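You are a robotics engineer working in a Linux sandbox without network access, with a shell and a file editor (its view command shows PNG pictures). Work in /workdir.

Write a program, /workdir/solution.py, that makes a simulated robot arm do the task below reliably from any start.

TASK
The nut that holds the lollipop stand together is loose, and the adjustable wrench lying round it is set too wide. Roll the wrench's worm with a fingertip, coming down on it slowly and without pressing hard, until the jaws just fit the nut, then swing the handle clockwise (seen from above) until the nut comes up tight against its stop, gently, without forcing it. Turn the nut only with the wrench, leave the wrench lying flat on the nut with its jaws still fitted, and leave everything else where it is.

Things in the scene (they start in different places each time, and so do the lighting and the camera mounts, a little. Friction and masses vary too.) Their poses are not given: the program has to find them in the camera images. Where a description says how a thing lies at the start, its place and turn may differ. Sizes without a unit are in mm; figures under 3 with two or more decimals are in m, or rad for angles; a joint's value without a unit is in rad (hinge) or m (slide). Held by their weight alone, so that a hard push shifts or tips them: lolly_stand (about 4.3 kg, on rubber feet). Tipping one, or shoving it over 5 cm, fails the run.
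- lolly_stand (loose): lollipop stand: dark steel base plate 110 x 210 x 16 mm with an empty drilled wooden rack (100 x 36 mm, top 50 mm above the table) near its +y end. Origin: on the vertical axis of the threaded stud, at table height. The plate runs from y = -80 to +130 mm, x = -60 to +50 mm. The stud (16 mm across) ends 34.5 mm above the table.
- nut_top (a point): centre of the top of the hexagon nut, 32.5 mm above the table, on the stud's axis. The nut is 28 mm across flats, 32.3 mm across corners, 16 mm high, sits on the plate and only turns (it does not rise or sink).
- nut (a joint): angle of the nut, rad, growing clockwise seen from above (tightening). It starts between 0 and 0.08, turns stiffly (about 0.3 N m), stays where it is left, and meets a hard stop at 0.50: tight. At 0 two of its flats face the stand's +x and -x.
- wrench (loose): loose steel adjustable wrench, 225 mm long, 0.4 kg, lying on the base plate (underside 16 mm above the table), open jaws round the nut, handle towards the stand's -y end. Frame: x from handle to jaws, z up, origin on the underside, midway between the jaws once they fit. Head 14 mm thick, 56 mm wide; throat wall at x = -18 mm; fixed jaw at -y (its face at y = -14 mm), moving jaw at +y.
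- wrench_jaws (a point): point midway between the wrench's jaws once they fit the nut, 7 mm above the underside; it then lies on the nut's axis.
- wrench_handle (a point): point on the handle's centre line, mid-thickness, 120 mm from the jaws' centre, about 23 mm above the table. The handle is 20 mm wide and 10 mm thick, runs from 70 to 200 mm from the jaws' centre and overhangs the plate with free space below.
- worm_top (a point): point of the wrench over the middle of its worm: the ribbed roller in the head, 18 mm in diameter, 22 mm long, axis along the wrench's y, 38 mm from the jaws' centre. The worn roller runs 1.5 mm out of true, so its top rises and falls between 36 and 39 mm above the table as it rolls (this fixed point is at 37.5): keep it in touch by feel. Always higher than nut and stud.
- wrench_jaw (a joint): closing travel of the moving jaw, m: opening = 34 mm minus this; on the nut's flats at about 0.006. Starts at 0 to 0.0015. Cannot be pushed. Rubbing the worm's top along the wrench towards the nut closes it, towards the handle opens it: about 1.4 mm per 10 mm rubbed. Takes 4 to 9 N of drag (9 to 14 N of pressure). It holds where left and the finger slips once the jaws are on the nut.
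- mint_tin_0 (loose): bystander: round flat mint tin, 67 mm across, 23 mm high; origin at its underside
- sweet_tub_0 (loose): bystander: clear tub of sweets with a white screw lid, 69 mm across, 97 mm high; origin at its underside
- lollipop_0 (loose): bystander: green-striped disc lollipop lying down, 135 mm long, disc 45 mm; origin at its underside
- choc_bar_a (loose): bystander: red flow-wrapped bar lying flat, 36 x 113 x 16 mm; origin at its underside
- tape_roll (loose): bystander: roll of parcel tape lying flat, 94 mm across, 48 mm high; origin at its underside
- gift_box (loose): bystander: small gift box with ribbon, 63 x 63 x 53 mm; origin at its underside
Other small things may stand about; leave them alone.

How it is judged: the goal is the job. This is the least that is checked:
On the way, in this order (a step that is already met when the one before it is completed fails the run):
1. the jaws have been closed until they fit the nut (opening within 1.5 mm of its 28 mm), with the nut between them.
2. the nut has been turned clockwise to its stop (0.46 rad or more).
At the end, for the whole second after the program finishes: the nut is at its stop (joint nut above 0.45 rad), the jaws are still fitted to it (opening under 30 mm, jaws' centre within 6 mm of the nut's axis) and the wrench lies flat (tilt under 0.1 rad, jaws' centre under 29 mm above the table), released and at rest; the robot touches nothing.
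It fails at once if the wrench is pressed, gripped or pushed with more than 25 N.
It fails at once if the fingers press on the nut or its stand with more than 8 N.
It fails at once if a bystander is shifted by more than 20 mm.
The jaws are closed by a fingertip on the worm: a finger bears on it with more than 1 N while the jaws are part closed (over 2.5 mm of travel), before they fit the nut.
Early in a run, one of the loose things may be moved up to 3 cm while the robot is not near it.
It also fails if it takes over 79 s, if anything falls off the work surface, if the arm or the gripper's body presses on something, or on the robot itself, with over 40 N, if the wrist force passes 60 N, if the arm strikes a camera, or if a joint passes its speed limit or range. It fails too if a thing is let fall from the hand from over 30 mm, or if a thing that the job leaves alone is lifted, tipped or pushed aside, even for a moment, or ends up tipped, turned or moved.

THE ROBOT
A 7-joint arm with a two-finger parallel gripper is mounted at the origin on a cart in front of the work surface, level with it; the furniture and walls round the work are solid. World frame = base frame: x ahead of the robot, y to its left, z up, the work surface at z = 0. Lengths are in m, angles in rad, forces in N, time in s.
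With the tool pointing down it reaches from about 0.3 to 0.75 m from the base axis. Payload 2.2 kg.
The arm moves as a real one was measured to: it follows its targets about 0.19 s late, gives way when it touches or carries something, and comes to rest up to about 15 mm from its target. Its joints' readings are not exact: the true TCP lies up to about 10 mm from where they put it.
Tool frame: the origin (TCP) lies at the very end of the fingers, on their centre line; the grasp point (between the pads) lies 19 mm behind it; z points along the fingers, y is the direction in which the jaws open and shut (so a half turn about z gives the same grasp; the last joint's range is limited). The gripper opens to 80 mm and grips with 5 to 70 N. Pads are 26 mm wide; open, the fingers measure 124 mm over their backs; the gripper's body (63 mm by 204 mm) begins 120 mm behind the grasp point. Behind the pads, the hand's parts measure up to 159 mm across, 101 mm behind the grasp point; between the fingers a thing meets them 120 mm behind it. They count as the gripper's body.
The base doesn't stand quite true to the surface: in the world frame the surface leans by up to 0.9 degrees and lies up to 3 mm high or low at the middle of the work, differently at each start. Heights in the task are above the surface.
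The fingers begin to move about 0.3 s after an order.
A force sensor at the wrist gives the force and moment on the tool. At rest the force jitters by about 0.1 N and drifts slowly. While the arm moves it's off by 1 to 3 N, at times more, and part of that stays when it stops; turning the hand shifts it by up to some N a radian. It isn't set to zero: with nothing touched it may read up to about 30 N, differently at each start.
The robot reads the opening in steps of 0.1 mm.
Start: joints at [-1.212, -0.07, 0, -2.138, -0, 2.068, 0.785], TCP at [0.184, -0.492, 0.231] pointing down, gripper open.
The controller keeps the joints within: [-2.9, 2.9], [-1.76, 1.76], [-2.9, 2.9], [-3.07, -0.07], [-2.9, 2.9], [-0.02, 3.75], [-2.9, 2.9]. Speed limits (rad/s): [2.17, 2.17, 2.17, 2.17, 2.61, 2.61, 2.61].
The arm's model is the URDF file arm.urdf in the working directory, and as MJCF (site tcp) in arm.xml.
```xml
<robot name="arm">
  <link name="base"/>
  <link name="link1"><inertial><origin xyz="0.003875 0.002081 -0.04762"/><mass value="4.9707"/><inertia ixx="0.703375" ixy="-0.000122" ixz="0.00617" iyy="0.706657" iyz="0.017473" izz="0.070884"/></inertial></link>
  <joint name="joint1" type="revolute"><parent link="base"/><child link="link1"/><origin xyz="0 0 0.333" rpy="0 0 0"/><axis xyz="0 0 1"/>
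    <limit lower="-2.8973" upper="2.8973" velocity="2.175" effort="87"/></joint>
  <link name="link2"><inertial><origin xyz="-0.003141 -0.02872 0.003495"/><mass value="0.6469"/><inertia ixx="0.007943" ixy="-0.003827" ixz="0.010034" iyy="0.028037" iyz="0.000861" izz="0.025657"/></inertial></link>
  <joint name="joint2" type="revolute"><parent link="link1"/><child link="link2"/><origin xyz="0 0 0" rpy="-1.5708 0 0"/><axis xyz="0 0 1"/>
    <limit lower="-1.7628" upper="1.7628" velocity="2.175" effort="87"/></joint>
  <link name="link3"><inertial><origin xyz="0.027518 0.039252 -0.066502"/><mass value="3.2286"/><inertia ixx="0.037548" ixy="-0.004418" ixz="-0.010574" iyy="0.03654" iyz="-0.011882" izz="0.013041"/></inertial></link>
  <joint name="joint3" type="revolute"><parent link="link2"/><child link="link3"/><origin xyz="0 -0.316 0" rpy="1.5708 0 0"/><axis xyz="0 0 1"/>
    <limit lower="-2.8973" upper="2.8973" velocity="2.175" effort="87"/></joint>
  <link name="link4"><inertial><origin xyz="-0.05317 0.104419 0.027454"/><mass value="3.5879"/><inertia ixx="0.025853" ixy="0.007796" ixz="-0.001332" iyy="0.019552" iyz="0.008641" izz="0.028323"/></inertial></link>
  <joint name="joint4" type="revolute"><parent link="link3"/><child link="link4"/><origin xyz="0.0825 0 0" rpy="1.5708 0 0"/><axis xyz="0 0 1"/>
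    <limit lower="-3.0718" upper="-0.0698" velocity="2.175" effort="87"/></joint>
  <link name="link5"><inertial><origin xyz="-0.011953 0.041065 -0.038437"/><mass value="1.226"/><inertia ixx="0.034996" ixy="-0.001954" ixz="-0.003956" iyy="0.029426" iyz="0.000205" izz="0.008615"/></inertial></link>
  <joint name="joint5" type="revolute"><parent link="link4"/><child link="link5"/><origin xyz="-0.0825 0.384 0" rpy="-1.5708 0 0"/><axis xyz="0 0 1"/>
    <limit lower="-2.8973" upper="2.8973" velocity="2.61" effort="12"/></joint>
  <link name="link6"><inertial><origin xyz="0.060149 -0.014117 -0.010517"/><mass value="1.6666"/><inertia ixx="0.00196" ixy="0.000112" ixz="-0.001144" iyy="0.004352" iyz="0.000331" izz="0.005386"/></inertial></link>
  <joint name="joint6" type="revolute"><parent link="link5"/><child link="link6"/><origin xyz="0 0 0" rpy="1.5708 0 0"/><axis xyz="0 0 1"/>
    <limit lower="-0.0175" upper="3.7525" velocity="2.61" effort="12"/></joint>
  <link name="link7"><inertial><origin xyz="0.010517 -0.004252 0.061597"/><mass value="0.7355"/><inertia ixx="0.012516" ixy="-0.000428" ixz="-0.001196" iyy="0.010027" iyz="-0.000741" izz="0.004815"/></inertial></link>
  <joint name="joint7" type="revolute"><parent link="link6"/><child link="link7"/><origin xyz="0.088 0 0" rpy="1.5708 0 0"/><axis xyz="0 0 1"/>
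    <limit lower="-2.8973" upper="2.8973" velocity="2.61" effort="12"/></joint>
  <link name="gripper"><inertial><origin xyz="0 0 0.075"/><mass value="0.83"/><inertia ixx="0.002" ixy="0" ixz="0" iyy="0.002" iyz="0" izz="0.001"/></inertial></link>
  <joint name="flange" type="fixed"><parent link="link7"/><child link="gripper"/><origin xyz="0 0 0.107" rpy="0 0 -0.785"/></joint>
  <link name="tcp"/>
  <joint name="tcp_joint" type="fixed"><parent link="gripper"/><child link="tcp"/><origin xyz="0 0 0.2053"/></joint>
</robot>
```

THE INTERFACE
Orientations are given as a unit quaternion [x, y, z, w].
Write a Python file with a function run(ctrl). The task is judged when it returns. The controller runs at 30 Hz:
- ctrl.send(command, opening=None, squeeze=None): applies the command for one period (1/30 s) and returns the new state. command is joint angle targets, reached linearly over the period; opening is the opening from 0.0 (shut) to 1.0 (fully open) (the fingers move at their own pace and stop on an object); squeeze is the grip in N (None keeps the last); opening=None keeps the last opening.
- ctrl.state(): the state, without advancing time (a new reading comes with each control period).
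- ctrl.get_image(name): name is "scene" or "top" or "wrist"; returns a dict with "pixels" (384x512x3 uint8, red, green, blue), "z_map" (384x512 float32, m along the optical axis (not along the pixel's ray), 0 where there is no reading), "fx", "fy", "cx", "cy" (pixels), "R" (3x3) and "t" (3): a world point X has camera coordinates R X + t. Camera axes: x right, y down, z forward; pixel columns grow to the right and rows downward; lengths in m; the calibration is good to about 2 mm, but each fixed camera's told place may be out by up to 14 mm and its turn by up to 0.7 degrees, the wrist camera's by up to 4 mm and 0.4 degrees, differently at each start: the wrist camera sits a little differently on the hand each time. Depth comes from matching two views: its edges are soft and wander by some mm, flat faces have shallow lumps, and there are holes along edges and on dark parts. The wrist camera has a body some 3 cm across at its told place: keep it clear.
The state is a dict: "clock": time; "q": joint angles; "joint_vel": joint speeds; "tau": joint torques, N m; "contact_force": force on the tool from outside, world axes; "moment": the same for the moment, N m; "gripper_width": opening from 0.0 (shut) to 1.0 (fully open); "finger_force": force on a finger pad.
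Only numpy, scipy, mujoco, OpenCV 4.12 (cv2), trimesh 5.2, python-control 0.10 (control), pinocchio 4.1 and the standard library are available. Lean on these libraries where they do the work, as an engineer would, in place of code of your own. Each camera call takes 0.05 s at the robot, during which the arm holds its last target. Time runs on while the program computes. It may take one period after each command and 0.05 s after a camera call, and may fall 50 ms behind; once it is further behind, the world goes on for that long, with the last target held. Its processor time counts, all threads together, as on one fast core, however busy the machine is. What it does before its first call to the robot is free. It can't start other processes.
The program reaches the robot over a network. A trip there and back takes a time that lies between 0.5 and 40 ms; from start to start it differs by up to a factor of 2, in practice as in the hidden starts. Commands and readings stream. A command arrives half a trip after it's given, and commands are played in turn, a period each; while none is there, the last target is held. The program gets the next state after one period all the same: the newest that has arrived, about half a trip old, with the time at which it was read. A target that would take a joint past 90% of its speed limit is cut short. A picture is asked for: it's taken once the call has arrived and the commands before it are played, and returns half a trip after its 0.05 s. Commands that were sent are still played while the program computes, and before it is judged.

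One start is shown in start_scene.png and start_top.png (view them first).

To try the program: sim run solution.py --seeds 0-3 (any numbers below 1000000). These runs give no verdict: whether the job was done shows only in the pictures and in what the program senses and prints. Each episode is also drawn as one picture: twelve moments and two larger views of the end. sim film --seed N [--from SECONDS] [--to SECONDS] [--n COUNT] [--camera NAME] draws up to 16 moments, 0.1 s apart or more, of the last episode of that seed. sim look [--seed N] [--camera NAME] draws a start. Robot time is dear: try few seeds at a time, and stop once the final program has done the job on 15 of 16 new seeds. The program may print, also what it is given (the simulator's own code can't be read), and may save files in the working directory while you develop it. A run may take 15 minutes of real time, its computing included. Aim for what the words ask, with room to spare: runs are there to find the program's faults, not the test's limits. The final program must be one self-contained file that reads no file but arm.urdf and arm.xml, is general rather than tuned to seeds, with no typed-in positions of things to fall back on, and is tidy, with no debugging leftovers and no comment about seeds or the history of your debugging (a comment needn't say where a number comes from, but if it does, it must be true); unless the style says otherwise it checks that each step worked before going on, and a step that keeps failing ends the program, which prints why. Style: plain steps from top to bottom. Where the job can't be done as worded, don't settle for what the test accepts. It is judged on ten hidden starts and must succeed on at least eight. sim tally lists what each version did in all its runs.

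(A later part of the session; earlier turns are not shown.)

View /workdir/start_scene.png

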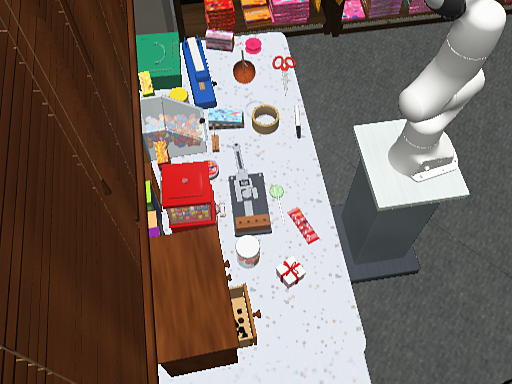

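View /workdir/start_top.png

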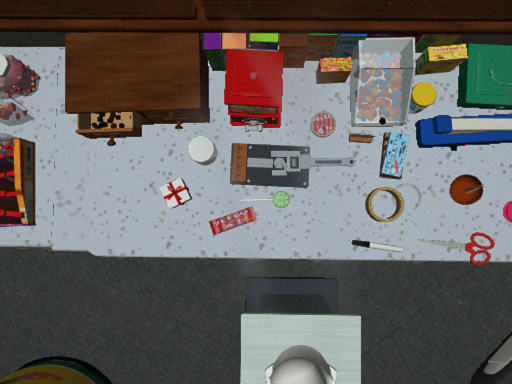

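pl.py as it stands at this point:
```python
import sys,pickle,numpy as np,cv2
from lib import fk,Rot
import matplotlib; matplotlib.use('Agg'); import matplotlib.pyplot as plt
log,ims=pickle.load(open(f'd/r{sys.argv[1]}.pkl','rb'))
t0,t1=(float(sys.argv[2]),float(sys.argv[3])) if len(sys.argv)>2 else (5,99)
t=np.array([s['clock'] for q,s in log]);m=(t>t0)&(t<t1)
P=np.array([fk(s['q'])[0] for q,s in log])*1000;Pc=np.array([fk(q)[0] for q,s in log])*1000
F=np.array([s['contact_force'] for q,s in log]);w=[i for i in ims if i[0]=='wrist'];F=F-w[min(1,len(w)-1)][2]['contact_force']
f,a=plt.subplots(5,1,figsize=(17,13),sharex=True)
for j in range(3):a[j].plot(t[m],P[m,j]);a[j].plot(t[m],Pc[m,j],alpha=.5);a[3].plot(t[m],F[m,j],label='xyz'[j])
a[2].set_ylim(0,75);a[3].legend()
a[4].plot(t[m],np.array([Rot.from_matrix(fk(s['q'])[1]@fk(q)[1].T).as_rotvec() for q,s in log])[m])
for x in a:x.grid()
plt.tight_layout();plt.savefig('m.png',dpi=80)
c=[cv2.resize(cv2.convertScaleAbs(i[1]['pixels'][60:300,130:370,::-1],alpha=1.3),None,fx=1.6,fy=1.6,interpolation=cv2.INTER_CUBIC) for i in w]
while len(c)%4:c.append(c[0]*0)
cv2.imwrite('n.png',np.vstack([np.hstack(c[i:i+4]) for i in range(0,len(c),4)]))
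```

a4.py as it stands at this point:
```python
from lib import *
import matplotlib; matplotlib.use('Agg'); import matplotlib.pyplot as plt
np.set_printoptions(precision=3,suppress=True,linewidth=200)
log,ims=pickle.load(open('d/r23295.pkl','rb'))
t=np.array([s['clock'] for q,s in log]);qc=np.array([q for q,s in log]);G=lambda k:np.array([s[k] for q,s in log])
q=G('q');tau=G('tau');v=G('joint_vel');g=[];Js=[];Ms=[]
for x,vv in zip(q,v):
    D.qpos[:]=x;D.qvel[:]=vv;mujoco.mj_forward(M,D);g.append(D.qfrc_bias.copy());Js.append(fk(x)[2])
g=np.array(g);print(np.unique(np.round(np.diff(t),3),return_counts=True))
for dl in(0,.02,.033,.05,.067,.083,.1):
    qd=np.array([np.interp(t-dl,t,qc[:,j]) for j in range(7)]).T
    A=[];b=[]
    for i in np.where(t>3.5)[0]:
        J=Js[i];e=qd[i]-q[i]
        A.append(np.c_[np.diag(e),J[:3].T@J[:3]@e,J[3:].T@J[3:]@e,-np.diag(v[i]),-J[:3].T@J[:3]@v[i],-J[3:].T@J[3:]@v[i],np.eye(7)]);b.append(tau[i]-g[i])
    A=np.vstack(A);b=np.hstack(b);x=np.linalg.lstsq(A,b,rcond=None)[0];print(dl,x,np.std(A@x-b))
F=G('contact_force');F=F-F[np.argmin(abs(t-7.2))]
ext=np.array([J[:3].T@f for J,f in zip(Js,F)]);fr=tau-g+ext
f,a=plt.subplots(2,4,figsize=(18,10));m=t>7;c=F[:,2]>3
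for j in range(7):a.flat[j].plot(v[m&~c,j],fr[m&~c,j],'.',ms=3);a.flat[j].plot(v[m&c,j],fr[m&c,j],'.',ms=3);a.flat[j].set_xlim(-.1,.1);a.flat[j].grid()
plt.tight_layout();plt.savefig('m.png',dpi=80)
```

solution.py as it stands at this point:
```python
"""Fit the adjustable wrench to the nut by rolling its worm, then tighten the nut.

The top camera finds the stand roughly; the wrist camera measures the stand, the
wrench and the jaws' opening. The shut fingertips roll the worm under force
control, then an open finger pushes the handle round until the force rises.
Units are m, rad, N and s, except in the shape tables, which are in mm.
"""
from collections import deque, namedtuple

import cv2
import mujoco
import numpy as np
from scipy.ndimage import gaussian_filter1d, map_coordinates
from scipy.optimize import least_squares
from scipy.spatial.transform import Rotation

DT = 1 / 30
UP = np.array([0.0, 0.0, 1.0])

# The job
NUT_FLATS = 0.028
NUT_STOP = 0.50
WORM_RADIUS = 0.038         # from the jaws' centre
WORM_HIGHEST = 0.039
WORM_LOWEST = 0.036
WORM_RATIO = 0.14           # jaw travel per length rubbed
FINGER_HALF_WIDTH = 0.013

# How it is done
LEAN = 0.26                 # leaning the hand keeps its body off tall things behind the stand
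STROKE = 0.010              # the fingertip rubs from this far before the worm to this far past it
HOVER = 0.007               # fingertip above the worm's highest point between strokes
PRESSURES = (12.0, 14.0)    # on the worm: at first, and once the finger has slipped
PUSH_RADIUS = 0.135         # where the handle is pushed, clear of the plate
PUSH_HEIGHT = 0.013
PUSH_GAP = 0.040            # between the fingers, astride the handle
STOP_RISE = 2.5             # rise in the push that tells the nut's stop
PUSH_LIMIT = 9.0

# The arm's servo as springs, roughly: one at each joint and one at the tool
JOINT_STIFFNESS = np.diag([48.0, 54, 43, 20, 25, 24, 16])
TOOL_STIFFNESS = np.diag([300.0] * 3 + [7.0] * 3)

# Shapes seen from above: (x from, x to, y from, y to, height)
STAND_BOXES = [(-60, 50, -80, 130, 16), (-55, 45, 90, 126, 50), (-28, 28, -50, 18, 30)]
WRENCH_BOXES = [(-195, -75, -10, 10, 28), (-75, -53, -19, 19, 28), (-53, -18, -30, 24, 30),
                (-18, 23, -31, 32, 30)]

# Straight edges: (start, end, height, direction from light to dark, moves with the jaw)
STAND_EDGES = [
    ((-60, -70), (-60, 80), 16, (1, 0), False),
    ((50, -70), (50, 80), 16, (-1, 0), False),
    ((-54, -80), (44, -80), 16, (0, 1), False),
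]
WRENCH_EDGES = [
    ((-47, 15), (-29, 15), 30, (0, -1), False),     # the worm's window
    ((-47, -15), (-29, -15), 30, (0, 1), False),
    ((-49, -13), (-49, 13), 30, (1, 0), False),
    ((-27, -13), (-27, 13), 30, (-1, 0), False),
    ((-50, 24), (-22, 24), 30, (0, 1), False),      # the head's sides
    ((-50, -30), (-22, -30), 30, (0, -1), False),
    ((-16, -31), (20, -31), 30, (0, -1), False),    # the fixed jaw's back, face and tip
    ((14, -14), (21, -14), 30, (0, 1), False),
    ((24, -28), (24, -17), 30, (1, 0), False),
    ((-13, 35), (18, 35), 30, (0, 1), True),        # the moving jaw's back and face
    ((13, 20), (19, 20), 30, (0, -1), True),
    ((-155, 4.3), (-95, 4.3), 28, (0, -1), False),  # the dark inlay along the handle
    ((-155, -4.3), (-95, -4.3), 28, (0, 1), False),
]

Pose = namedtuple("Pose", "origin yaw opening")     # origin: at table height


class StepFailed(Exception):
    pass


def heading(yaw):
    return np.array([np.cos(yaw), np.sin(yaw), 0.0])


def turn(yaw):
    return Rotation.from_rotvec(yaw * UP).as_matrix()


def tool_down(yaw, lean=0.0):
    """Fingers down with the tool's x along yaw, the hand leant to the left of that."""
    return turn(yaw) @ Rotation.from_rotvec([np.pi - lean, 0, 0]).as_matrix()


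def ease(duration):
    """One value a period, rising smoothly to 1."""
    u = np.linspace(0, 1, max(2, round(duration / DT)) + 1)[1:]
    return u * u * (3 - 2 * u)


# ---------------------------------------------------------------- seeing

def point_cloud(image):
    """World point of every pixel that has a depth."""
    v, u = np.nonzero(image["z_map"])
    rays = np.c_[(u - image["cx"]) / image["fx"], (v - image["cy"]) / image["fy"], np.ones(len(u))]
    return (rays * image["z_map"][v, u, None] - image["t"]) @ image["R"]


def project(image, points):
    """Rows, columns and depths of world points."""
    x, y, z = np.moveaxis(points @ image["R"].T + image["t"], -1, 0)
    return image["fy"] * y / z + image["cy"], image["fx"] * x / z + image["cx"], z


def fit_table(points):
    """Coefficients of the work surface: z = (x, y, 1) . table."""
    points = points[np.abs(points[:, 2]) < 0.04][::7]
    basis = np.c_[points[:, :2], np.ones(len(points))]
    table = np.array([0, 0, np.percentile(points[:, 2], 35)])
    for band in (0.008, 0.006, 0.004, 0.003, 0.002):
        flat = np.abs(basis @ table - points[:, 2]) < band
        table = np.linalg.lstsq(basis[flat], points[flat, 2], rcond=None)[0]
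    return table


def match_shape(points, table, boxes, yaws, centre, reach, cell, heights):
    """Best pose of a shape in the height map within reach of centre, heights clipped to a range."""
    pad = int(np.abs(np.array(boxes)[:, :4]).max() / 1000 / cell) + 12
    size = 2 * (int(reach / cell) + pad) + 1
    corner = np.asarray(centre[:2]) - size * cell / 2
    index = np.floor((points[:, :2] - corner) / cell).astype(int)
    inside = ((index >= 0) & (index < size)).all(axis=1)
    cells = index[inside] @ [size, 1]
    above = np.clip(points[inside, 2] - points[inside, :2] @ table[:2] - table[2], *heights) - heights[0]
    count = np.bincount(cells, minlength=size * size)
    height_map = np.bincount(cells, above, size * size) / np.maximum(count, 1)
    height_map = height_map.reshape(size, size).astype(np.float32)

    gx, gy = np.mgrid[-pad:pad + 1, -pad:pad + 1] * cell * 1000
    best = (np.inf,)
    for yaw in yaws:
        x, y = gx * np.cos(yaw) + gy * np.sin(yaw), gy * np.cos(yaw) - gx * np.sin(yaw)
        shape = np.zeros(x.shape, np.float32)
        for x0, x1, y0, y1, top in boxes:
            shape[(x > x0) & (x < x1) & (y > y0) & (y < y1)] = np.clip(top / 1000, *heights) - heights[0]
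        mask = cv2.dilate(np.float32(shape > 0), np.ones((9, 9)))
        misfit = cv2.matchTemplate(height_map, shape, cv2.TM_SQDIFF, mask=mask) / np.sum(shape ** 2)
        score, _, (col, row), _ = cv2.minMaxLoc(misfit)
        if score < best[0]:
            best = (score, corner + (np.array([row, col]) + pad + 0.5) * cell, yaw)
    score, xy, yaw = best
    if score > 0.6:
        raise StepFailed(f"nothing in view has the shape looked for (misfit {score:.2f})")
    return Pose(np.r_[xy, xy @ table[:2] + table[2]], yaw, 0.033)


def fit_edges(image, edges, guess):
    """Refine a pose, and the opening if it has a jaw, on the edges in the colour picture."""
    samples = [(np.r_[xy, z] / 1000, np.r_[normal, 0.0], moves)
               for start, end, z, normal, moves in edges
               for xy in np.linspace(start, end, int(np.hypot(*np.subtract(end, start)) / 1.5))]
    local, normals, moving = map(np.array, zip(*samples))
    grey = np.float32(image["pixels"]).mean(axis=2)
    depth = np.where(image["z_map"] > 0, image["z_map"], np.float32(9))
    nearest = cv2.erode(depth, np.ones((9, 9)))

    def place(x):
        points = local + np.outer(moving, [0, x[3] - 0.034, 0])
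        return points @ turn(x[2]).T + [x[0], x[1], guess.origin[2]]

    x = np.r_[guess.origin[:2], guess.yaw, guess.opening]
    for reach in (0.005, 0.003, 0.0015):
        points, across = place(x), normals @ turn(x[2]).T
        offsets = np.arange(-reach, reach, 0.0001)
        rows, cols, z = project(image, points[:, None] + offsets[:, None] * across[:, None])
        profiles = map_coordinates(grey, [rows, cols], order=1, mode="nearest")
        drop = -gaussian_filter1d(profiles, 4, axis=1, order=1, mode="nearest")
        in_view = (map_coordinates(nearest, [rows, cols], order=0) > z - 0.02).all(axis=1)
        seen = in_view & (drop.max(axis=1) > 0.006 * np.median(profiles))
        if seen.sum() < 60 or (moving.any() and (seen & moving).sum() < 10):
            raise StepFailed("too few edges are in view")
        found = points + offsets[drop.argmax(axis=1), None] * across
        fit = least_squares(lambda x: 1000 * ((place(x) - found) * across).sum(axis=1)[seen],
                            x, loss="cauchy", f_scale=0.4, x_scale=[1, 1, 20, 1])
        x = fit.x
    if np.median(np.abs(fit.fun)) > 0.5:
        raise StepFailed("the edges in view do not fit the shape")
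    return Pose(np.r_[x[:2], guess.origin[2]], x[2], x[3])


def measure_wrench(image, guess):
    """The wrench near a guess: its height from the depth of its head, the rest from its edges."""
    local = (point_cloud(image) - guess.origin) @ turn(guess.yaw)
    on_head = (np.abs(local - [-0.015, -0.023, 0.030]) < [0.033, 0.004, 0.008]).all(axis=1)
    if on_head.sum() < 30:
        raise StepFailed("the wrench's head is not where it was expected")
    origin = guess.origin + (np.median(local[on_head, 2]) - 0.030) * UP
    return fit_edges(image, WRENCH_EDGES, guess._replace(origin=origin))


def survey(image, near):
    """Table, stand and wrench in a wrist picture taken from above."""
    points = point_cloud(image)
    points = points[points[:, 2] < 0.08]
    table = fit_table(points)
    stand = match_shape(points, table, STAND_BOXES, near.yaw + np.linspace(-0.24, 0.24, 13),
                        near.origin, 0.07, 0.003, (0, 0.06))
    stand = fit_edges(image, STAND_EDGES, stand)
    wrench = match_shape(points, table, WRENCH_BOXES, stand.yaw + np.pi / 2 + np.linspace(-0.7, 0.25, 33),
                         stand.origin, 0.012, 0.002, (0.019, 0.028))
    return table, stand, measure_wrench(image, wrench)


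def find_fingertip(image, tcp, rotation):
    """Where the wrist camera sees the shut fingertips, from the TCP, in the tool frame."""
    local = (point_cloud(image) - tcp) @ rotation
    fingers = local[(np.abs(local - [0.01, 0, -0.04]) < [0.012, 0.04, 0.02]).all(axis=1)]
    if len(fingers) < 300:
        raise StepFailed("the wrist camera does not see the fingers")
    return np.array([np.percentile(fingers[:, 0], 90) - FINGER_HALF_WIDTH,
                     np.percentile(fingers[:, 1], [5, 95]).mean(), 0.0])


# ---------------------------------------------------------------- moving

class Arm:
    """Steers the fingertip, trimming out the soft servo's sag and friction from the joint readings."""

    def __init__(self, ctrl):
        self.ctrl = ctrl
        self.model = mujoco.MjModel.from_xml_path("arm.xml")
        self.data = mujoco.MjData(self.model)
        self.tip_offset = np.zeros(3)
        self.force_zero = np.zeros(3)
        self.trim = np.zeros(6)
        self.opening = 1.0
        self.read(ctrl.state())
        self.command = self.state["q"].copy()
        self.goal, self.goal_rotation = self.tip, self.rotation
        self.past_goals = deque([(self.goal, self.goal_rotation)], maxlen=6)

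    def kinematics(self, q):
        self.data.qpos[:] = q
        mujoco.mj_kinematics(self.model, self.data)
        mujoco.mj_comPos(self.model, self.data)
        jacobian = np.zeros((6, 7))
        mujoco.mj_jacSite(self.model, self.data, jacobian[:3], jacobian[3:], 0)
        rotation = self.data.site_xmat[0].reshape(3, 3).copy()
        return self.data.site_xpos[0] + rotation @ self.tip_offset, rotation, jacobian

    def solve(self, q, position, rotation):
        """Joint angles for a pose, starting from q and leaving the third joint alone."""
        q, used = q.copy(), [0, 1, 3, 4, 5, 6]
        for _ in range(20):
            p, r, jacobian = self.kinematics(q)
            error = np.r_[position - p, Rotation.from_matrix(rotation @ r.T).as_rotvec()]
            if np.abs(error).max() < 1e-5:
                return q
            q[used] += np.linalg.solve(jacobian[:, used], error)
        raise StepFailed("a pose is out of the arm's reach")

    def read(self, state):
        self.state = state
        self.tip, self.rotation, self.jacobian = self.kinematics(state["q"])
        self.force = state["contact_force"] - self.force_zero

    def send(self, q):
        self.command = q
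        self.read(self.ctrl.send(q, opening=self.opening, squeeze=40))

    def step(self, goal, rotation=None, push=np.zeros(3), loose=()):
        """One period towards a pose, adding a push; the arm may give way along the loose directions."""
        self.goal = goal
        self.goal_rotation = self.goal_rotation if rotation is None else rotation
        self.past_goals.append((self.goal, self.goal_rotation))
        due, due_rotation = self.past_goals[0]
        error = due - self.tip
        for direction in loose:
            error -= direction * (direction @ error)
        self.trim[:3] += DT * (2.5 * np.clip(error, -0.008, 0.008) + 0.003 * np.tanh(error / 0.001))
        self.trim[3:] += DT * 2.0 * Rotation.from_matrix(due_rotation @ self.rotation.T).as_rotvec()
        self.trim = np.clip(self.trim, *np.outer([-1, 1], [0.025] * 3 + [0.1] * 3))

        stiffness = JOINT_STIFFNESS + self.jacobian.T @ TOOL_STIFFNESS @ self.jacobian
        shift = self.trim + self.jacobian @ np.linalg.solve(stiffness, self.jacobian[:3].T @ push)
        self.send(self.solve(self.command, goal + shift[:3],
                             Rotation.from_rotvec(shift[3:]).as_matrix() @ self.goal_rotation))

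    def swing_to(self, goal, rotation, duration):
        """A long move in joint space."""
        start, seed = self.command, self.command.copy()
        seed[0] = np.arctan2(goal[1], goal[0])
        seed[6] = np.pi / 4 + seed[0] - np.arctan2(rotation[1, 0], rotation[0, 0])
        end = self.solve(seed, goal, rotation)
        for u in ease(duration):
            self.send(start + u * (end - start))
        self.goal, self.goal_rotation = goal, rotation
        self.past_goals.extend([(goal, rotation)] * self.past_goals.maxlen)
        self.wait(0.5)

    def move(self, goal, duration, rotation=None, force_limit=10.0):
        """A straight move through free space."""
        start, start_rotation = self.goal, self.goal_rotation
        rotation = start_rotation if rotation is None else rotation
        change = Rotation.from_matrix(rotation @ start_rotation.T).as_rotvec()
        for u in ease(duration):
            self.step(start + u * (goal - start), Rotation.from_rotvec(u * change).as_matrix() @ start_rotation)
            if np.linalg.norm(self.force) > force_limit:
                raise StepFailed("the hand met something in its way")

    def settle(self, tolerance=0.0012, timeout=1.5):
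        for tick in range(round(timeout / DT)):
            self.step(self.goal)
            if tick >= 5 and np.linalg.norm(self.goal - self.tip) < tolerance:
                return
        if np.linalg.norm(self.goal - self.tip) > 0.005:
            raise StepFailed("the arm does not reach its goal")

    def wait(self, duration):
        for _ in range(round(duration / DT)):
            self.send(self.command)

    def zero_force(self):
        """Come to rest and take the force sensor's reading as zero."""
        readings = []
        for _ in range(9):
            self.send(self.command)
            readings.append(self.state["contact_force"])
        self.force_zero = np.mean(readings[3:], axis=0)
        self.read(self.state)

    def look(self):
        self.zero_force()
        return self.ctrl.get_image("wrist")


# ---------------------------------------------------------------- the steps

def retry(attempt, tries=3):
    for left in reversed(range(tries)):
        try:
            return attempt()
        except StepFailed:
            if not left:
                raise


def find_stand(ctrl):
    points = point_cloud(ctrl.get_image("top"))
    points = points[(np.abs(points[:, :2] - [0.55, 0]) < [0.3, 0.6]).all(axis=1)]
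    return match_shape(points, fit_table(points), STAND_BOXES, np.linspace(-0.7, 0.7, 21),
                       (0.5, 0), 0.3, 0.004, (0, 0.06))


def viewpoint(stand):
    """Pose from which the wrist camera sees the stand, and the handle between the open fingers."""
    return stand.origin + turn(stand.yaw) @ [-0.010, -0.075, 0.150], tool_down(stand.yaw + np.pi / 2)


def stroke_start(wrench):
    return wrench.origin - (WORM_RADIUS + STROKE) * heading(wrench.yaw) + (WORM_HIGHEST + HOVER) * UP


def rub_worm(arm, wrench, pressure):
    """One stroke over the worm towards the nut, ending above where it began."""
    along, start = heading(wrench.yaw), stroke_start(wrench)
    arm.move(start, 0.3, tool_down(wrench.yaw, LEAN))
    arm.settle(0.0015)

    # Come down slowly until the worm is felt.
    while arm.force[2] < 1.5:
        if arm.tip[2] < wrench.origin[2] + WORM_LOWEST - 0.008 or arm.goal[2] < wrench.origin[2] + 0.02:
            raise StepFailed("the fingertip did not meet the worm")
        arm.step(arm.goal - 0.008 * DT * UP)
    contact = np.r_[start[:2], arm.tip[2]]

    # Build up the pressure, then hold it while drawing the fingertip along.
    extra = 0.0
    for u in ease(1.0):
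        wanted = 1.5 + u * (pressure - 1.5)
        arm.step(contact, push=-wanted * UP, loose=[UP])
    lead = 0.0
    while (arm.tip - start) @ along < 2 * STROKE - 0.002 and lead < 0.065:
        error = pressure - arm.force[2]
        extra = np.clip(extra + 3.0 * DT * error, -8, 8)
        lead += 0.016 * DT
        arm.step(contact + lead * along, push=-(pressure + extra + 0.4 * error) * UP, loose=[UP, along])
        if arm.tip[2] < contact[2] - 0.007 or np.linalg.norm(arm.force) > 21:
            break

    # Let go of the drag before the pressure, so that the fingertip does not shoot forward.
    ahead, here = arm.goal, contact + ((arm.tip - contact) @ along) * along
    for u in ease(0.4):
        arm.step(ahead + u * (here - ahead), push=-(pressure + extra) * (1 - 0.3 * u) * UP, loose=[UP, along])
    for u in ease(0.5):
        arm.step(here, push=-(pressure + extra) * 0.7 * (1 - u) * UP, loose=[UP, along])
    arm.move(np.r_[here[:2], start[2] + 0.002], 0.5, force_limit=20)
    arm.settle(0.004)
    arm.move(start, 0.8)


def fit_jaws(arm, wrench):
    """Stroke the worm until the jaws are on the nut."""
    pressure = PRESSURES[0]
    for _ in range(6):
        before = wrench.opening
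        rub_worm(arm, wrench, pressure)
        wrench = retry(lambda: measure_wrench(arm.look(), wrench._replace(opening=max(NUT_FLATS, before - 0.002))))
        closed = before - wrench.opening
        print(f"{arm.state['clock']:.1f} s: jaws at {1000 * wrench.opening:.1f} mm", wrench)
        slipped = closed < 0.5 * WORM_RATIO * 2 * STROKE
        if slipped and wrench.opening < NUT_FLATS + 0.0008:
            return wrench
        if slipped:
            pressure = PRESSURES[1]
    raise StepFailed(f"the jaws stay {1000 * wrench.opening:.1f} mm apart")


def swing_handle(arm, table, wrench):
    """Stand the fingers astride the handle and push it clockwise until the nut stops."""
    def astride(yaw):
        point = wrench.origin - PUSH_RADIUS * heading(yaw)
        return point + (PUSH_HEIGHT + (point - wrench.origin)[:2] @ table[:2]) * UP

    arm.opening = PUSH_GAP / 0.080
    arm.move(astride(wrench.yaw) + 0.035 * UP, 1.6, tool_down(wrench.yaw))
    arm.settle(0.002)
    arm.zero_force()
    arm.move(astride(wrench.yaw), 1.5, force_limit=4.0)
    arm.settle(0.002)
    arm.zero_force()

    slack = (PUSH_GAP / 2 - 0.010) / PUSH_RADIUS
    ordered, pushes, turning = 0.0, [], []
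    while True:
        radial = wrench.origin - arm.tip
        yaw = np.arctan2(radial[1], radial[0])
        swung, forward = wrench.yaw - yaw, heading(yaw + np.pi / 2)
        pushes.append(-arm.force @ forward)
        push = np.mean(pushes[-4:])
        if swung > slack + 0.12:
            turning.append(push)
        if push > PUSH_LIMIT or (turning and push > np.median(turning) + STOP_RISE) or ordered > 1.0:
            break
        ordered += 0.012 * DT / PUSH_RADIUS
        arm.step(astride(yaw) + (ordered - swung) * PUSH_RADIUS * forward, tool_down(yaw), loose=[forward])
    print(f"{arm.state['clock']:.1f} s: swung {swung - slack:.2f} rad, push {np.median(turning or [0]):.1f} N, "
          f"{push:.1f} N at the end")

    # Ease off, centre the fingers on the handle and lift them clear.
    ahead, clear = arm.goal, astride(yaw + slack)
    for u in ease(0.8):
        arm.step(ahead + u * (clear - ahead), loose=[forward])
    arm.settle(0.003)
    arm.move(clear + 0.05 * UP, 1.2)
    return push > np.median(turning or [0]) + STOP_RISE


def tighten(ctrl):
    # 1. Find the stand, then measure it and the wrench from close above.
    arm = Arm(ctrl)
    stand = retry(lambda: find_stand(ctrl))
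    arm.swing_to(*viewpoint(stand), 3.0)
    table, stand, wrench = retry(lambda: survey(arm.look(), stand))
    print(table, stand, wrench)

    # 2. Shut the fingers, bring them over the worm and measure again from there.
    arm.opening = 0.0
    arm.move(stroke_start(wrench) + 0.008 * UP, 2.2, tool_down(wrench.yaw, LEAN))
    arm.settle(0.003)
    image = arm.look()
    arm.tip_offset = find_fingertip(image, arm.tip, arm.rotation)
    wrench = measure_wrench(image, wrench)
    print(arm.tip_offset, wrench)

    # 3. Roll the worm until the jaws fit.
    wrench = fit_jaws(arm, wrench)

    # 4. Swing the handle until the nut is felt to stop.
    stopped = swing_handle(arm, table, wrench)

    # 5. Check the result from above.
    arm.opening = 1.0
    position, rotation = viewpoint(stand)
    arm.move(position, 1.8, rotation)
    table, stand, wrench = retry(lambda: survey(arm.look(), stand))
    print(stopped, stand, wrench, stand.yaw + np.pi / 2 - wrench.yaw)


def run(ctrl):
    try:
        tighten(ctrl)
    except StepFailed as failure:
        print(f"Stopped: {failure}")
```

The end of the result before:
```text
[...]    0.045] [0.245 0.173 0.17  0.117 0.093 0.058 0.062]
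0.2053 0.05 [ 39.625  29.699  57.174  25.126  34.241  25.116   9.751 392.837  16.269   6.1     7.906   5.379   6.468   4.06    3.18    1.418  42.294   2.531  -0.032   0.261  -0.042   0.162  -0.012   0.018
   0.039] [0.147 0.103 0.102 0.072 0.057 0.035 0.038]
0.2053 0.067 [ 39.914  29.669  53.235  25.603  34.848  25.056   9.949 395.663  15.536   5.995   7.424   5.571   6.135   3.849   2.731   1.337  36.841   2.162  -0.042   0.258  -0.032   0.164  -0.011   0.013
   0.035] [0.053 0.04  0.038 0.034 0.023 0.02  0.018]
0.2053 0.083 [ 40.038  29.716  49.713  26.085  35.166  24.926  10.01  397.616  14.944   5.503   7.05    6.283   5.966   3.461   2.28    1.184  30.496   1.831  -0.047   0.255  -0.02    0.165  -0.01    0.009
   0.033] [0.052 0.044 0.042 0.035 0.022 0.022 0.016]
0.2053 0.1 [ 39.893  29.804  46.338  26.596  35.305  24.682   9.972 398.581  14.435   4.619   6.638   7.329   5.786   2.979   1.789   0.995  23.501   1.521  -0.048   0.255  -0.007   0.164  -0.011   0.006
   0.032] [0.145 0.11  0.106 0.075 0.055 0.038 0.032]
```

```bash
cd /workdir; python3 - <<'E'
import re
s=open('solution.py').read()
s=s.replace('''# The arm's servo as springs, roughly: one at each joint and one at the tool
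JOINT_STIFFNESS = np.diag([48.0, 54, 43, 20, 25, 24, 16])
TOOL_STIFFNESS = np.diag([300.0] * 3 + [7.0] * 3)
''','''# The arm's servo, fitted to its torque readings: a spring at each joint, one at the flange, dry friction
JOINT_STIFFNESS = np.diag([40.0, 30, 50, 25, 35, 25, 10])
FLANGE_STIFFNESS = np.diag([400.0] * 3 + [15.0] * 3)
JOINT_FRICTION = np.array([0.7, 0.95, 0.7, 0.8, 0.87, 0.62, 0.39])
GAINS=[0.7,0.002,1.5,0.004,1.0]
''')
a=s.index('    def step(self');b=s.index('    def swing_to')
s=s[:a]+'''    def step(self, goal, rotation=None, push=np.zeros(3), loose=()):
        """One period towards a pose, adding a push; errors along the loose directions are left alone."""
        self.goal = goal
        self.goal_rotation = self.goal_rotation if rotation is None else rotation
        self.past_goals.append((self.goal, self.goal_rotation))
        held = np.eye(3) - sum(np.outer(direction, direction) for direction in loose)

        # Integrate the error from where the lagging arm is due by now.
        due, due_rotation = self.past_goals[0]
        error = np.r_[np.clip(held @ (due - self.tip), -GAINS[3], GAINS[3]),
                      Rotation.from_matrix(due_rotation @ self.rotation.T).as_rotvec()]
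        self.trim = np.clip(self.trim + GAINS[2] * DT * error, *np.outer([-1, 1], [0.015] * 3 + [0.06] * 3))

        # Help each joint over most of its friction, and deflect the springs by what the push takes.
        q = self.state["q"]
        self.reference = self.solve(self.reference, goal + self.trim[:3],
                                    Rotation.from_rotvec(self.trim[3:]).as_matrix() @ self.goal_rotation)
        to_go = self.solve(self.reference, self.tip + held @ (goal - self.tip), self.goal_rotation) - q
        torque = GAINS[0] * JOINT_FRICTION * np.tanh(to_go / GAINS[1]) + self.jacobian[:3].T @ push
        stiffness = JOINT_STIFFNESS + self.flange_jacobian.T @ FLANGE_STIFFNESS @ self.flange_jacobian
        self.send(self.reference + np.linalg.solve(stiffness, torque))

'''+s[b:]
s=s.replace('''        self.force = state["contact_force"] - self.force_zero
''','''        self.flange_jacobian = np.zeros((6, 7))
        mujoco.mj_jacBody(self.model, self.data, self.flange_jacobian[:3], self.flange_jacobian[3:],
                          self.model.body("gripper").id)
        self.force = state["contact_force"] - self.force_zero
''')
s=s.replace('self.command = self.state["q"].copy()','self.command = self.reference = self.state["q"].copy()')
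s=s.replace('end = self.solve(seed, goal, rotation)','end = self.reference = self.solve(seed, goal, rotation)')
open('solution.py','w').write(s)
E
cat > ls.py <<'E'
import solution as S,mujoco,numpy as np
from collections import deque
class Sim:
    def __init__(s,fs=1,off=1,dl=2):
        s.m=mujoco.MjModel.from_xml_path('arm.xml');s.m.opt.gravity[:]=0;s.m.opt.timestep=1/900;s.m.dof_frictionloss[:]=S.JOINT_FRICTION*fs;s.m.opt.noslip_iterations=5
        s.m.dof_solimp[:,:2]=.999
        s.d=mujoco.MjData(s.m);s.d.qpos[:]=[-1.212,-.07,0,-2.138,0,2.068,.785];s.Q=deque([s.d.qpos.copy()]*(dl+2),maxlen=dl+2);s.off=off*np.array([0,-.75,0,.65,0,.15,0]);mujoco.mj_forward(s.m,s.d)
    def state(s):return dict(q=s.d.qpos.copy(),contact_force=np.zeros(3),clock=s.d.time)
    def send(s,q,**k):
        s.Q.append(q.copy());J=np.zeros((6,7));mujoco.mj_jacBody(s.m,s.d,J[:3],J[3:],s.m.body('gripper').id)
        K=S.JOINT_STIFFNESS+J.T@S.FLANGE_STIFFNESS@J;D=np.diag([4,6,5,5,3,2,1.])+J.T@np.diag([37]*3+[2]*3)@J
        for i in range(30):
            s.d.qfrc_applied[:]=K@(s.Q[0]+(s.Q[1]-s.Q[0])*i/30-s.d.qpos)-D@s.d.qvel-s.off;mujoco.mj_step(s.m,s.d)
        return s.state()
def trial(fs,off):
    a=S.Arm(Sim(fs,off));L=[];o=a.read
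    def rd(st):o(st);L.append(np.r_[a.tip,a.goal])
    w=S.Pose(np.array([.55,.1,0]),1.55,.03);a.swing_to(*S.viewpoint(S.Pose(w.origin,0,0)),3);a.read=rd
    E=[]
    def mv(p,T,R=None):
        a.move(p,T,R)
        for i in range(12):a.step(p)
        E.append(np.linalg.norm(a.tip-p)*1000)
    p=S.stroke_start(w);mv(p+[0,0,.008],2.2,S.tool_down(1.55,S.LEAN));mv(p,.4);mv(p-[0,0,.01],1.3);mv(p+[0,.02,-.01],2);mv(p+[0,.02,0],.5);mv(p,.8);mv(p+[.003,0,0],.4);mv(p+[0,-.09,0],1.6,S.tool_down(1.55));mv(p+[0,-.09,-.035],1.5)
    return np.array(E),np.array(L)*1000
if __name__=='__main__':
    np.set_printoptions(precision=1,suppress=True,linewidth=200)
    for g in([0,.002,2.5,.008],[.7,.002,1.5,.004],[.7,.001,1.,.004],[.85,.002,1.5,.002],[.85,.002,.7,.004],[.85,.004,1.5,.002],[1,.003,1,.003]):
        S.GAINS[:]=g;print(g)
        for fs,off in((1,1),(.75,1),(1.3,1)):print('  ',fs,trial(fs,off)[0])
E
python3 ls.py
cat > t2.py <<'E'
from solution import *
import solution,pickle
log,ims=pickle.load(open('d/r23295.pkl','rb'));w=[i[1] for i in ims if i[0]=='wrist']
corner=lambda k:16.17*heading(k*np.pi/3)[:2]
NUT=[(.85*corner(k)+.15*corner(k+1),.15*corner(k)+.85*corner(k+1),32,heading((k+.5)*np.pi/3)[:2],False) for k in range(6)]
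import inspect
exec(inspect.getsource(fit_edges).replace('< 60','< 12').replace('(0.005, 0.003, 0.0015)','(0.003,0.0015,0.001)').replace('/ 1.5)','/ .7)').replace('fit_edges','fe'))
P=[(.549,.1062,1.5625),(.5478,.1109,1.557),(.5472,.1137,1.663)]+[(.547,.1138,1.75)]*5
for im,p in zip(w,P):
    wr=measure_wrench(im,Pose(np.r_[p[:2],.003],p[2],.032))
    st=fit_edges(im,STAND_EDGES[:2],Pose(wr.origin-[.002,0,0],-.06,0))
    o=[]
    for E in(NUT,[NUT[0],NUT[5]],[NUT[i] for i in(0,5,1,4)]):
        try:n=fe(im,E,Pose(wr.origin+.001*heading(wr.yaw+1.57),1.5,0));o.append((np.round(n.origin[:2]*1e3,1),round(n.yaw,3)))
        except StepFailed as e:o.append(e)
    print(round(wr.yaw,3),round(st.yaw,3),*o)
E
python3 t2.py
```

```text
[0, 0.002, 2.5, 0.008]
   1 [2.3 1.  2.1 0.8 4.  4.1 3.2 3.8 1.9]
   0.75 [2.3 1.2 0.4 0.7 3.9 3.4 3.4 3.7 2.1]
   1.3 [2.3 0.9 2.2 1.6 4.8 4.2 4.2 4.1 2. ]
[0.7, 0.002, 1.5, 0.004]
   1 [2.5 1.7 1.2 0.8 1.2 1.5 2.  3.  1.2]
   0.75 [1.6 1.7 0.9 0.4 1.5 1.2 0.7 2.1 1.1]
   1.3 [2.6 1.6 2.  0.7 2.9 3.6 0.7 3.3 0.8]
[0.7, 0.001, 1.0, 0.004]
   1 [2.9 2.2 1.  0.7 1.1 1.5 1.7 2.9 1. ]
   0.75 [2.1 1.9 0.9 0.2 1.3 0.8 0.4 1.9 1.3]
   1.3 [2.9 2.1 2.5 1.  3.2 4.1 0.3 3.1 1.3]
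[0.85, 0.002, 1.5, 0.002]
   1 [2.4 1.8 1.  0.5 0.9 1.2 1.4 2.3 1.1]
   0.75 [1.  1.8 0.8 0.5 1.1 0.6 0.6 1.6 0.6]
   1.3 [2.5 1.7 1.6 0.8 2.8 3.4 0.3 2.9 1. ]
[0.85, 0.002, 0.7, 0.004]
   1 [2.9 2.5 1.5 0.7 1.2 1.2 1.1 2.1 1. ]
   0.75 [1.8 2.1 0.9 0.5 1.  0.7 0.6 1.3 0.7]
   1.3 [2.9 2.4 2.6 0.7 3.  3.9 0.7 2.7 1.2]
[0.85, 0.004, 1.5, 0.002]
   1 [2.2 1.5 1.5 0.8 1.7 1.1 1.2 2.8 0.8]
   0.75 [1.4 2.  1.  0.5 1.4 1.3 1.  1.7 0.7]
   1.3 [2.2 1.5 2.3 0.7 3.5 4.4 1.1 3.1 0.8]
[1, 0.003, 1, 0.003]
   1 [2.3 2.2 1.4 0.7 0.8 1.4 1.2 2.  0.8]
   0.75 [1.4 1.7 0.7 0.7 1.1 0.5 0.9 0.8 0.7]
   1.3 [2.6 2.  2.  0.8 2.1 2.9 0.7 2.8 1. ]
Traceback (most recent call last):
  File "/workdir/t2.py", line 11, in <module>
    st=fit_edges(im,STAND_EDGES[:2],Pose(wr.origin-[.002,0,0],-.06,0))
  File "/workdir/solution.py", line 180, in fit_edges
    raise StepFailed("too few edges are in view")
solution.StepFailed: too few edges are in view
```

```bash
cd /workdir; sed -i 's/^    st=fit_edges.*/    st=fe(im,STAND_EDGES[:2],Pose(wr.origin-[.002,0,0],-.06,0)) if im is w[0] else wr/' t2.py; python3 t2.py
```

```text
Traceback (most recent call last):
  File "/workdir/t2.py", line 11, in <module>
    st=fe(im,STAND_EDGES[:2],Pose(wr.origin-[.002,0,0],-.06,0)) if im is w[0] else wr
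       ~~^^^^^^^^^^^^^^^^^^^^^^^^^^^^^^^^^^^^^^^^^^^^^^^^^^^^^^
  File "<string>", line 25, in fe
solution.StepFailed: too few edges are in view
```

```bash
cd /workdir; sed -i 's/STAND_EDGES\[:2\]/STAND_EDGES/' t2.py; python3 t2.py
```

```text
1.563 -0.063 (array([547. , 107.2]), np.float64(1.454)) (array([547. , 107.2]), np.float64(1.453)) (array([547. , 107.2]), np.float64(1.454))
1.557 1.557 (array([545.7, 111.8]), np.float64(1.464)) (array([545.7, 111.8]), np.float64(1.459)) (array([545.7, 111.8]), np.float64(1.466))
1.663 1.663 (array([545.7, 111.9]), np.float64(1.467)) (array([545.7, 111.9]), np.float64(1.47)) (array([545.7, 111.9]), np.float64(1.474))
1.743 1.743 (array([546.3, 111.5]), np.float64(1.461)) (array([546.3, 111.6]), np.float64(1.464)) (array([546.3, 111.6]), np.float64(1.477))
1.761 1.761 (array([546.6, 111.2]), np.float64(1.458)) (array([546.7, 111.3]), np.float64(1.457)) (array([546.6, 111.3]), np.float64(1.471))
1.756 1.756 (array([546.7, 111.2]), np.float64(1.463)) (array([546.7, 111.2]), np.float64(1.467)) (array([546.7, 111.2]), np.float64(1.474))
1.751 1.751 (array([546.6, 111.2]), np.float64(1.455)) (array([546.7, 111.2]), np.float64(1.453)) (array([546.6, 111.2]), np.float64(1.47))
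1.749 1.749 (array([546.6, 111.2]), np.float64(1.46)) (array([546.7, 111.3]), np.float64(1.466)) (array([546.7, 111.3]), np.float64(1.475))
```

```bash
cd /workdir; python3 - <<'E'
s=open('solution.py').read()
def rep(a,b,n=1):
    global s
    assert a in s,a
    s=s.replace(a,b)
def between(a,b,new):
    global s
    i=s.index(a);j=s.index(b,i);s=s[:i]+new+s[j:]
rep('GAINS=[0.7,0.002,1.5,0.004,1.0]\n','')
rep('-GAINS[3], GAINS[3]','-0.003, 0.003');rep('GAINS[2]','1.2');rep('GAINS[0]','0.85');rep('GAINS[1]','0.002')
rep('PUSH_RADIUS = 0.135','DRAG_LIMIT = 12.0           # more than the worm takes to roll\nSTEER_LIMIT = 6.0           # sideways force that keeps the wrench square to the nut\nPUSH_RADIUS = 0.135')
rep('''    ((-155, 4.3)''','''    ((21.5, 23), (21.5, 32), 30, (1, 0), True),
    ((-155, 4.3)''')
rep("# the moving jaw's back and face","# the moving jaw's back, face and tip")
rep('''Pose = namedtuple''','''NUT_CORNERS = [16.17 * np.array([np.cos(a), np.sin(a)]) for a in np.arange(7) * np.pi / 3]
NUT_EDGES = [(0.85 * a + 0.15 * b, 0.15 * a + 0.85 * b, 32, (a + b) / 28, False)
             for a, b in zip(NUT_CORNERS, NUT_CORNERS[1:])]

Pose = namedtuple''')
between('    height_map = np.bincount','    gx, gy','''    height_map = np.bincount(cells, above, size * size) / np.maximum(count, 1)
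    height_map, known = np.float32([height_map, count > 0]).reshape(2, size, size)

    def overlap(grid, shape):
        return cv2.matchTemplate(grid, shape, cv2.TM_CCORR)

''')
between('        misfit = cv2','        score, _','''        in_view = overlap(known, shape ** 2)
        squares = overlap(height_map ** 2, mask) - 2 * overlap(height_map, shape) + in_view
        misfit = squares / np.maximum(in_view, 1e-9) + (in_view < 0.3 * np.sum(shape ** 2)) * np.float32(1e9)
''')
rep('def fit_edges(image, edges, guess):','def fit_edges(image, edges, guess, reaches=(0.004, 0.002, 0.0012)):')
rep('for reach in (0.005, 0.003, 0.0015):','for reach in reaches:')
rep('''int(np.hypot(*np.subtract(end, start)) / 1.5))''','''int(np.hypot(*np.subtract(end, start))))''')
rep('seen.sum() < 60','seen.sum() < 20')
between('        fit = least_squares','    return Pose(np.r_[x[:2]','''        start = x

        def residuals(x):
            """Distances from the edges in mm, and a weak pull that pins whatever they leave free."""
            return np.r_[1000 * ((place(x) - found) * across).sum(axis=1)[seen], (x - start) * [100, 100, 1, 100]]

        x = least_squares(residuals, start, loss="cauchy", f_scale=0.4, x_scale=[1, 1, 20, 1], ftol=1e-4).x
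    if np.median(np.abs(residuals(x)[:-4])) > 0.5:
        raise StepFailed("the edges in view do not fit the shape")
''')
rep('def point_cloud(image):\n    """World point of every pixel that has a depth."""\n    v, u = np.nonzero(image["z_map"])',
    'def point_cloud(image, stride=1):\n    """World points of the pixels that have a depth."""\n    v, u = stride * np.array(np.nonzero(image["z_map"][::stride, ::stride]))')
rep('(point_cloud(image) - guess.origin)','(point_cloud(image, 2) - guess.origin)')
rep('on_head.sum() < 30','on_head.sum() < 15')
between('def survey','def find_fingertip','''def measure_nut(image, guess):
    return fit_edges(image, NUT_EDGES, guess, (0.003, 0.0015, 0.001))


def survey(image, near):
    """Table, stand and wrench in a wrist picture taken from above."""
    points = point_cloud(image)
    points = points[points[:, 2] < 0.08]
    table = fit_table(points)
    stand = match_shape(points, table, STAND_BOXES, near.yaw + np.linspace(-0.24, 0.24, 13),
                        near.origin, 0.07, 0.003, (0, 0.06))
    stand = fit_edges(image, STAND_EDGES, stand, (0.008, 0.004, 0.0015))
    wrench = match_shape(points, table, WRENCH_BOXES, stand.yaw + np.pi / 2 + np.linspace(-0.7, 0.25, 33),
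                         stand.origin, 0.012, 0.002, (0.019, 0.028))
    return table, stand, measure_wrench(image, wrench)


''')
rep('[-0.010, -0.075, 0.150]','[-0.010, -0.060, 0.150]')
between('def rub_worm','def swing_handle','''def rub_worm(arm, wrench, nut, pressure):
    """One stroke over the worm towards the nut. Returns the wrench as last seen, and whether the worm stalled."""
    along, left, start = heading(nut.yaw), heading(nut.yaw + np.pi / 2), stroke_start(wrench)
    axes = [along, left, UP]
    arm.move(start, 0.3, tool_down(nut.yaw, LEAN))
    arm.settle(0.002)

    # Come down slowly until the worm is felt.
    while arm.force[2] < 1.5:
        if arm.tip[2] < wrench.origin[2] + WORM_LOWEST - 0.008 or arm.goal[2] < wrench.origin[2] + 0.02:
            raise StepFailed("the fingertip did not meet the worm")
        arm.step(arm.goal - 0.008 * DT * UP)
    contact = np.r_[start[:2], arm.tip[2]]

    # Build up the pressure.
    press = 0.0
    for u in ease(0.9):
        press += 3.0 * DT * (u * pressure - arm.force[2]) * (u > 0.7)
        arm.step(contact, push=-(u * pressure + press) * UP, loose=axes)
    press += pressure

    # Hold it while drawing the fingertip along. Jaws askew would jam on the nut's
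    # corners, so the fingertip also steers the wrench square to the nut.
    lead, steer, stalled = 0.006, 0.0, False
    for tick in range(round(5.0 / DT)):
        if tick % 8 == 0:
            try:
                wrench = measure_wrench(arm.ctrl.get_image("wrist"), wrench)
                aim = arm.tip @ left + WORM_RADIUS * (wrench.yaw - nut.yaw)
            except StepFailed:
                aim = arm.tip @ left
            print(f"   {arm.state['clock']:.1f} open {wrench.opening*1e3:.2f} skew {wrench.yaw-nut.yaw:.3f} F", (np.array(axes)@arm.force).round(1), round(steer,1), ((np.array(axes)@(arm.tip-contact))*1e3).round(1))
        drag, sideways = -arm.force @ along, -arm.force @ left
        aside = aim - arm.tip @ left
        if abs(sideways) < STEER_LIMIT or sideways * aside < 0:
            steer += 1500 * DT * aside
        too_light = pressure - arm.force[2]
        press = np.clip(press + 3.0 * DT * too_light, 0, pressure + 10)
        stalled = drag > DRAG_LIMIT
        lead += 0.018 * DT
        push = (steer + 400 * aside) * left - (press + 0.4 * too_light) * UP
        arm.step(contact + lead * along, push=push, loose=axes)
        if stalled or (arm.tip - start) @ along > 2 * STROKE - 0.001 or arm.tip[2] < contact[2] - 0.008:
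            break

    # Let go of the drag before the pressure, so that the fingertip does not shoot forward.
    ahead, here = arm.goal, np.r_[arm.tip[:2], contact[2]] - 0.002 * along
    for u in ease(0.4):
        arm.step(ahead + u * (here - ahead), push=(1 - u) * steer * left - press * (1 - 0.3 * u) * UP, loose=axes)
    for u in ease(0.5):
        arm.step(here, push=-press * 0.7 * (1 - u) * UP, loose=axes)
    arm.move(np.r_[here[:2], start[2]], 0.5, force_limit=20)
    arm.settle(0.004)
    return wrench, stalled


def fit_jaws(arm, wrench, nut):
    """Stroke the worm until the jaws are on the nut."""
    pressure = PRESSURES[0]
    while arm.state["clock"] < 48:
        before = wrench.opening
        wrench, stalled = rub_worm(arm, wrench, nut, pressure)
        arm.move(stroke_start(wrench), 0.8)
        image = arm.look()
        wrench, nut = measure_wrench(image, wrench), measure_nut(image, nut)
        print(f"{arm.state['clock']:.1f} s: jaws at {1000 * wrench.opening:.2f} mm", stalled, wrench, nut)
        slipped = before - wrench.opening < 0.4 * WORM_RATIO * 2 * STROKE
        if wrench.opening < NUT_FLATS + (0.0008 if stalled or slipped else 0.0003):
            return wrench, nut
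        if slipped and not stalled:
            pressure = PRESSURES[1]
    raise StepFailed(f"the jaws stay {1000 * wrench.opening:.1f} mm apart")


''')
rep('''    print(arm.tip_offset, wrench)
''','''    nut = measure_nut(image, wrench._replace(origin=wrench.origin + (stand.origin - first.origin) * [1, 1, 0], yaw=stand.yaw + np.pi / 2 - 0.04))
    print(arm.tip_offset, wrench, nut)
''')
rep("    print(table, stand, wrench)\n","    print(table, stand, wrench)\n    first = wrench\n")
rep('wrench = fit_jaws(arm, wrench)','wrench, nut = fit_jaws(arm, wrench, nut)')
open('solution.py','w').write(s)
h=open('harness.py').read()
open('harness.py','w').write('\nnp.set_printoptions(precision=4,suppress=True,linewidth=200,legacy="1.25")\n'+h)
E
cat > t3.py <<'E'
from solution import *
import pickle,time
log,ims=pickle.load(open('d/r23295.pkl','rb'));w=[i[1] for i in ims if i[0]=='wrist']
class C:
    def get_image(s,n):return ims[0][1]
st=find_stand(C());print(st);t,st,wr=survey(w[0],st);print(st,wr)
for im in w[1:4]:
    t=time.time();wr=measure_wrench(im,wr);print(wr,time.time()-t)
E
python3 t3.py && cat solution.py harness.py > dev.py && sim run dev.py --seeds 1 && python3 pl.py $(ls -t d | head -1 | tr -dc 0-9)
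```

View /workdir/m.png

```text
Pose(origin=array([ 0.536     ,  0.132     , -0.00520146]), yaw=np.float64(-0.07000000000000006), opening=0.033)
Pose(origin=array([0.54692844, 0.10687474, 0.0022987 ]), yaw=np.float64(-0.06228830508645946), opening=np.float64(0.033)) Pose(origin=array([0.54899995, 0.10612766, 0.00423037]), yaw=np.float64(1.5627974171251338), opening=np.float64(0.033711513746421014))
Pose(origin=array([0.54767297, 0.10541634, 0.00346729]), yaw=np.float64(1.5568824236745924), opening=np.float64(0.03380416059265817)) 0.09140133857727051
Pose(origin=array([0.54842091, 0.10197468, 0.00316095]), yaw=np.float64(1.6615788687506403), opening=np.float64(0.03140334320798236)) 0.10647392272949219
Pose(origin=array([0.5494095 , 0.09996225, 0.00211555]), yaw=np.float64(1.7428617064863854), opening=np.float64(0.031012663902455096)) 0.10113883018493652
seed 1: ran (19.33 s, 0.22 s of it while the program computed)
  peaks (forces smoothed over 0.04 s; joint_speed as a share of its limit): {'wrist_N': 18.41, 'joint_speed': 0.31}
  printed:
    [-0.0062 -0.017   0.0077] Pose(origin=array([0.5471, 0.1069, 0.0025]), yaw=-0.05841466730989016, opening=0.033) Pose(origin=array([0.5494, 0.1062, 0.0044]), yaw=1.562461982961348, opening=0.033777333854431345)
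    [-0.0024 -0.0026  0.    ] Pose(origin=array([0.5478, 0.1054, 0.0034]), yaw=1.5574902459783428, opening=0.03383962354684962) Pose(origin=array([0.5454, 0.109 , 0.0034]), yaw=1.470249302683117, opening=0.03383962354684962)
       10.4 open 33.77 skew 0.090 F [ 0.2 -0.8 11.2] 0.0 [-1.8  1.7 -5.7]
       10.8 open 33.69 skew 0.092 F [-2.3 -2.1 12.7] 1.3 [-1.2  2.1 -5.8]
       11.1 open 33.69 skew 0.091 F [-4.2 -2.2 13.9] 2.7 [-0.7  2.2 -5.8]
       11.4 open 33.66 skew 0.091 F [-6.5 -2.8 14. ] 4.1 [-0.3  2.3 -5.8]
       11.7 open 33.64 skew 0.090 F [-8.9 -3.5 13.4] 5.4 [ 0.1  2.4 -5.7]
       12.1 open 33.68 skew 0.088 F [-10.8  -4.4  12.8] 6.8 [ 0.6  2.6 -5.6]
    15.1 s: jaws at 33.81 mm True Pose(origin=array([0.5481, 0.1014, 0.0032]), yaw=1.5313393885777906, opening=0.03381289472579314) Pose(origin=array([0.5455, 0.1122, 0.0034]), yaw=1.4597727183660103, opening=0.03383962354684962)
    Stopped: the fingertip did not meet the worm
    log 23416
seed 1 drawn, picture: /workdir/pics/film_4_1.png
1 run
```

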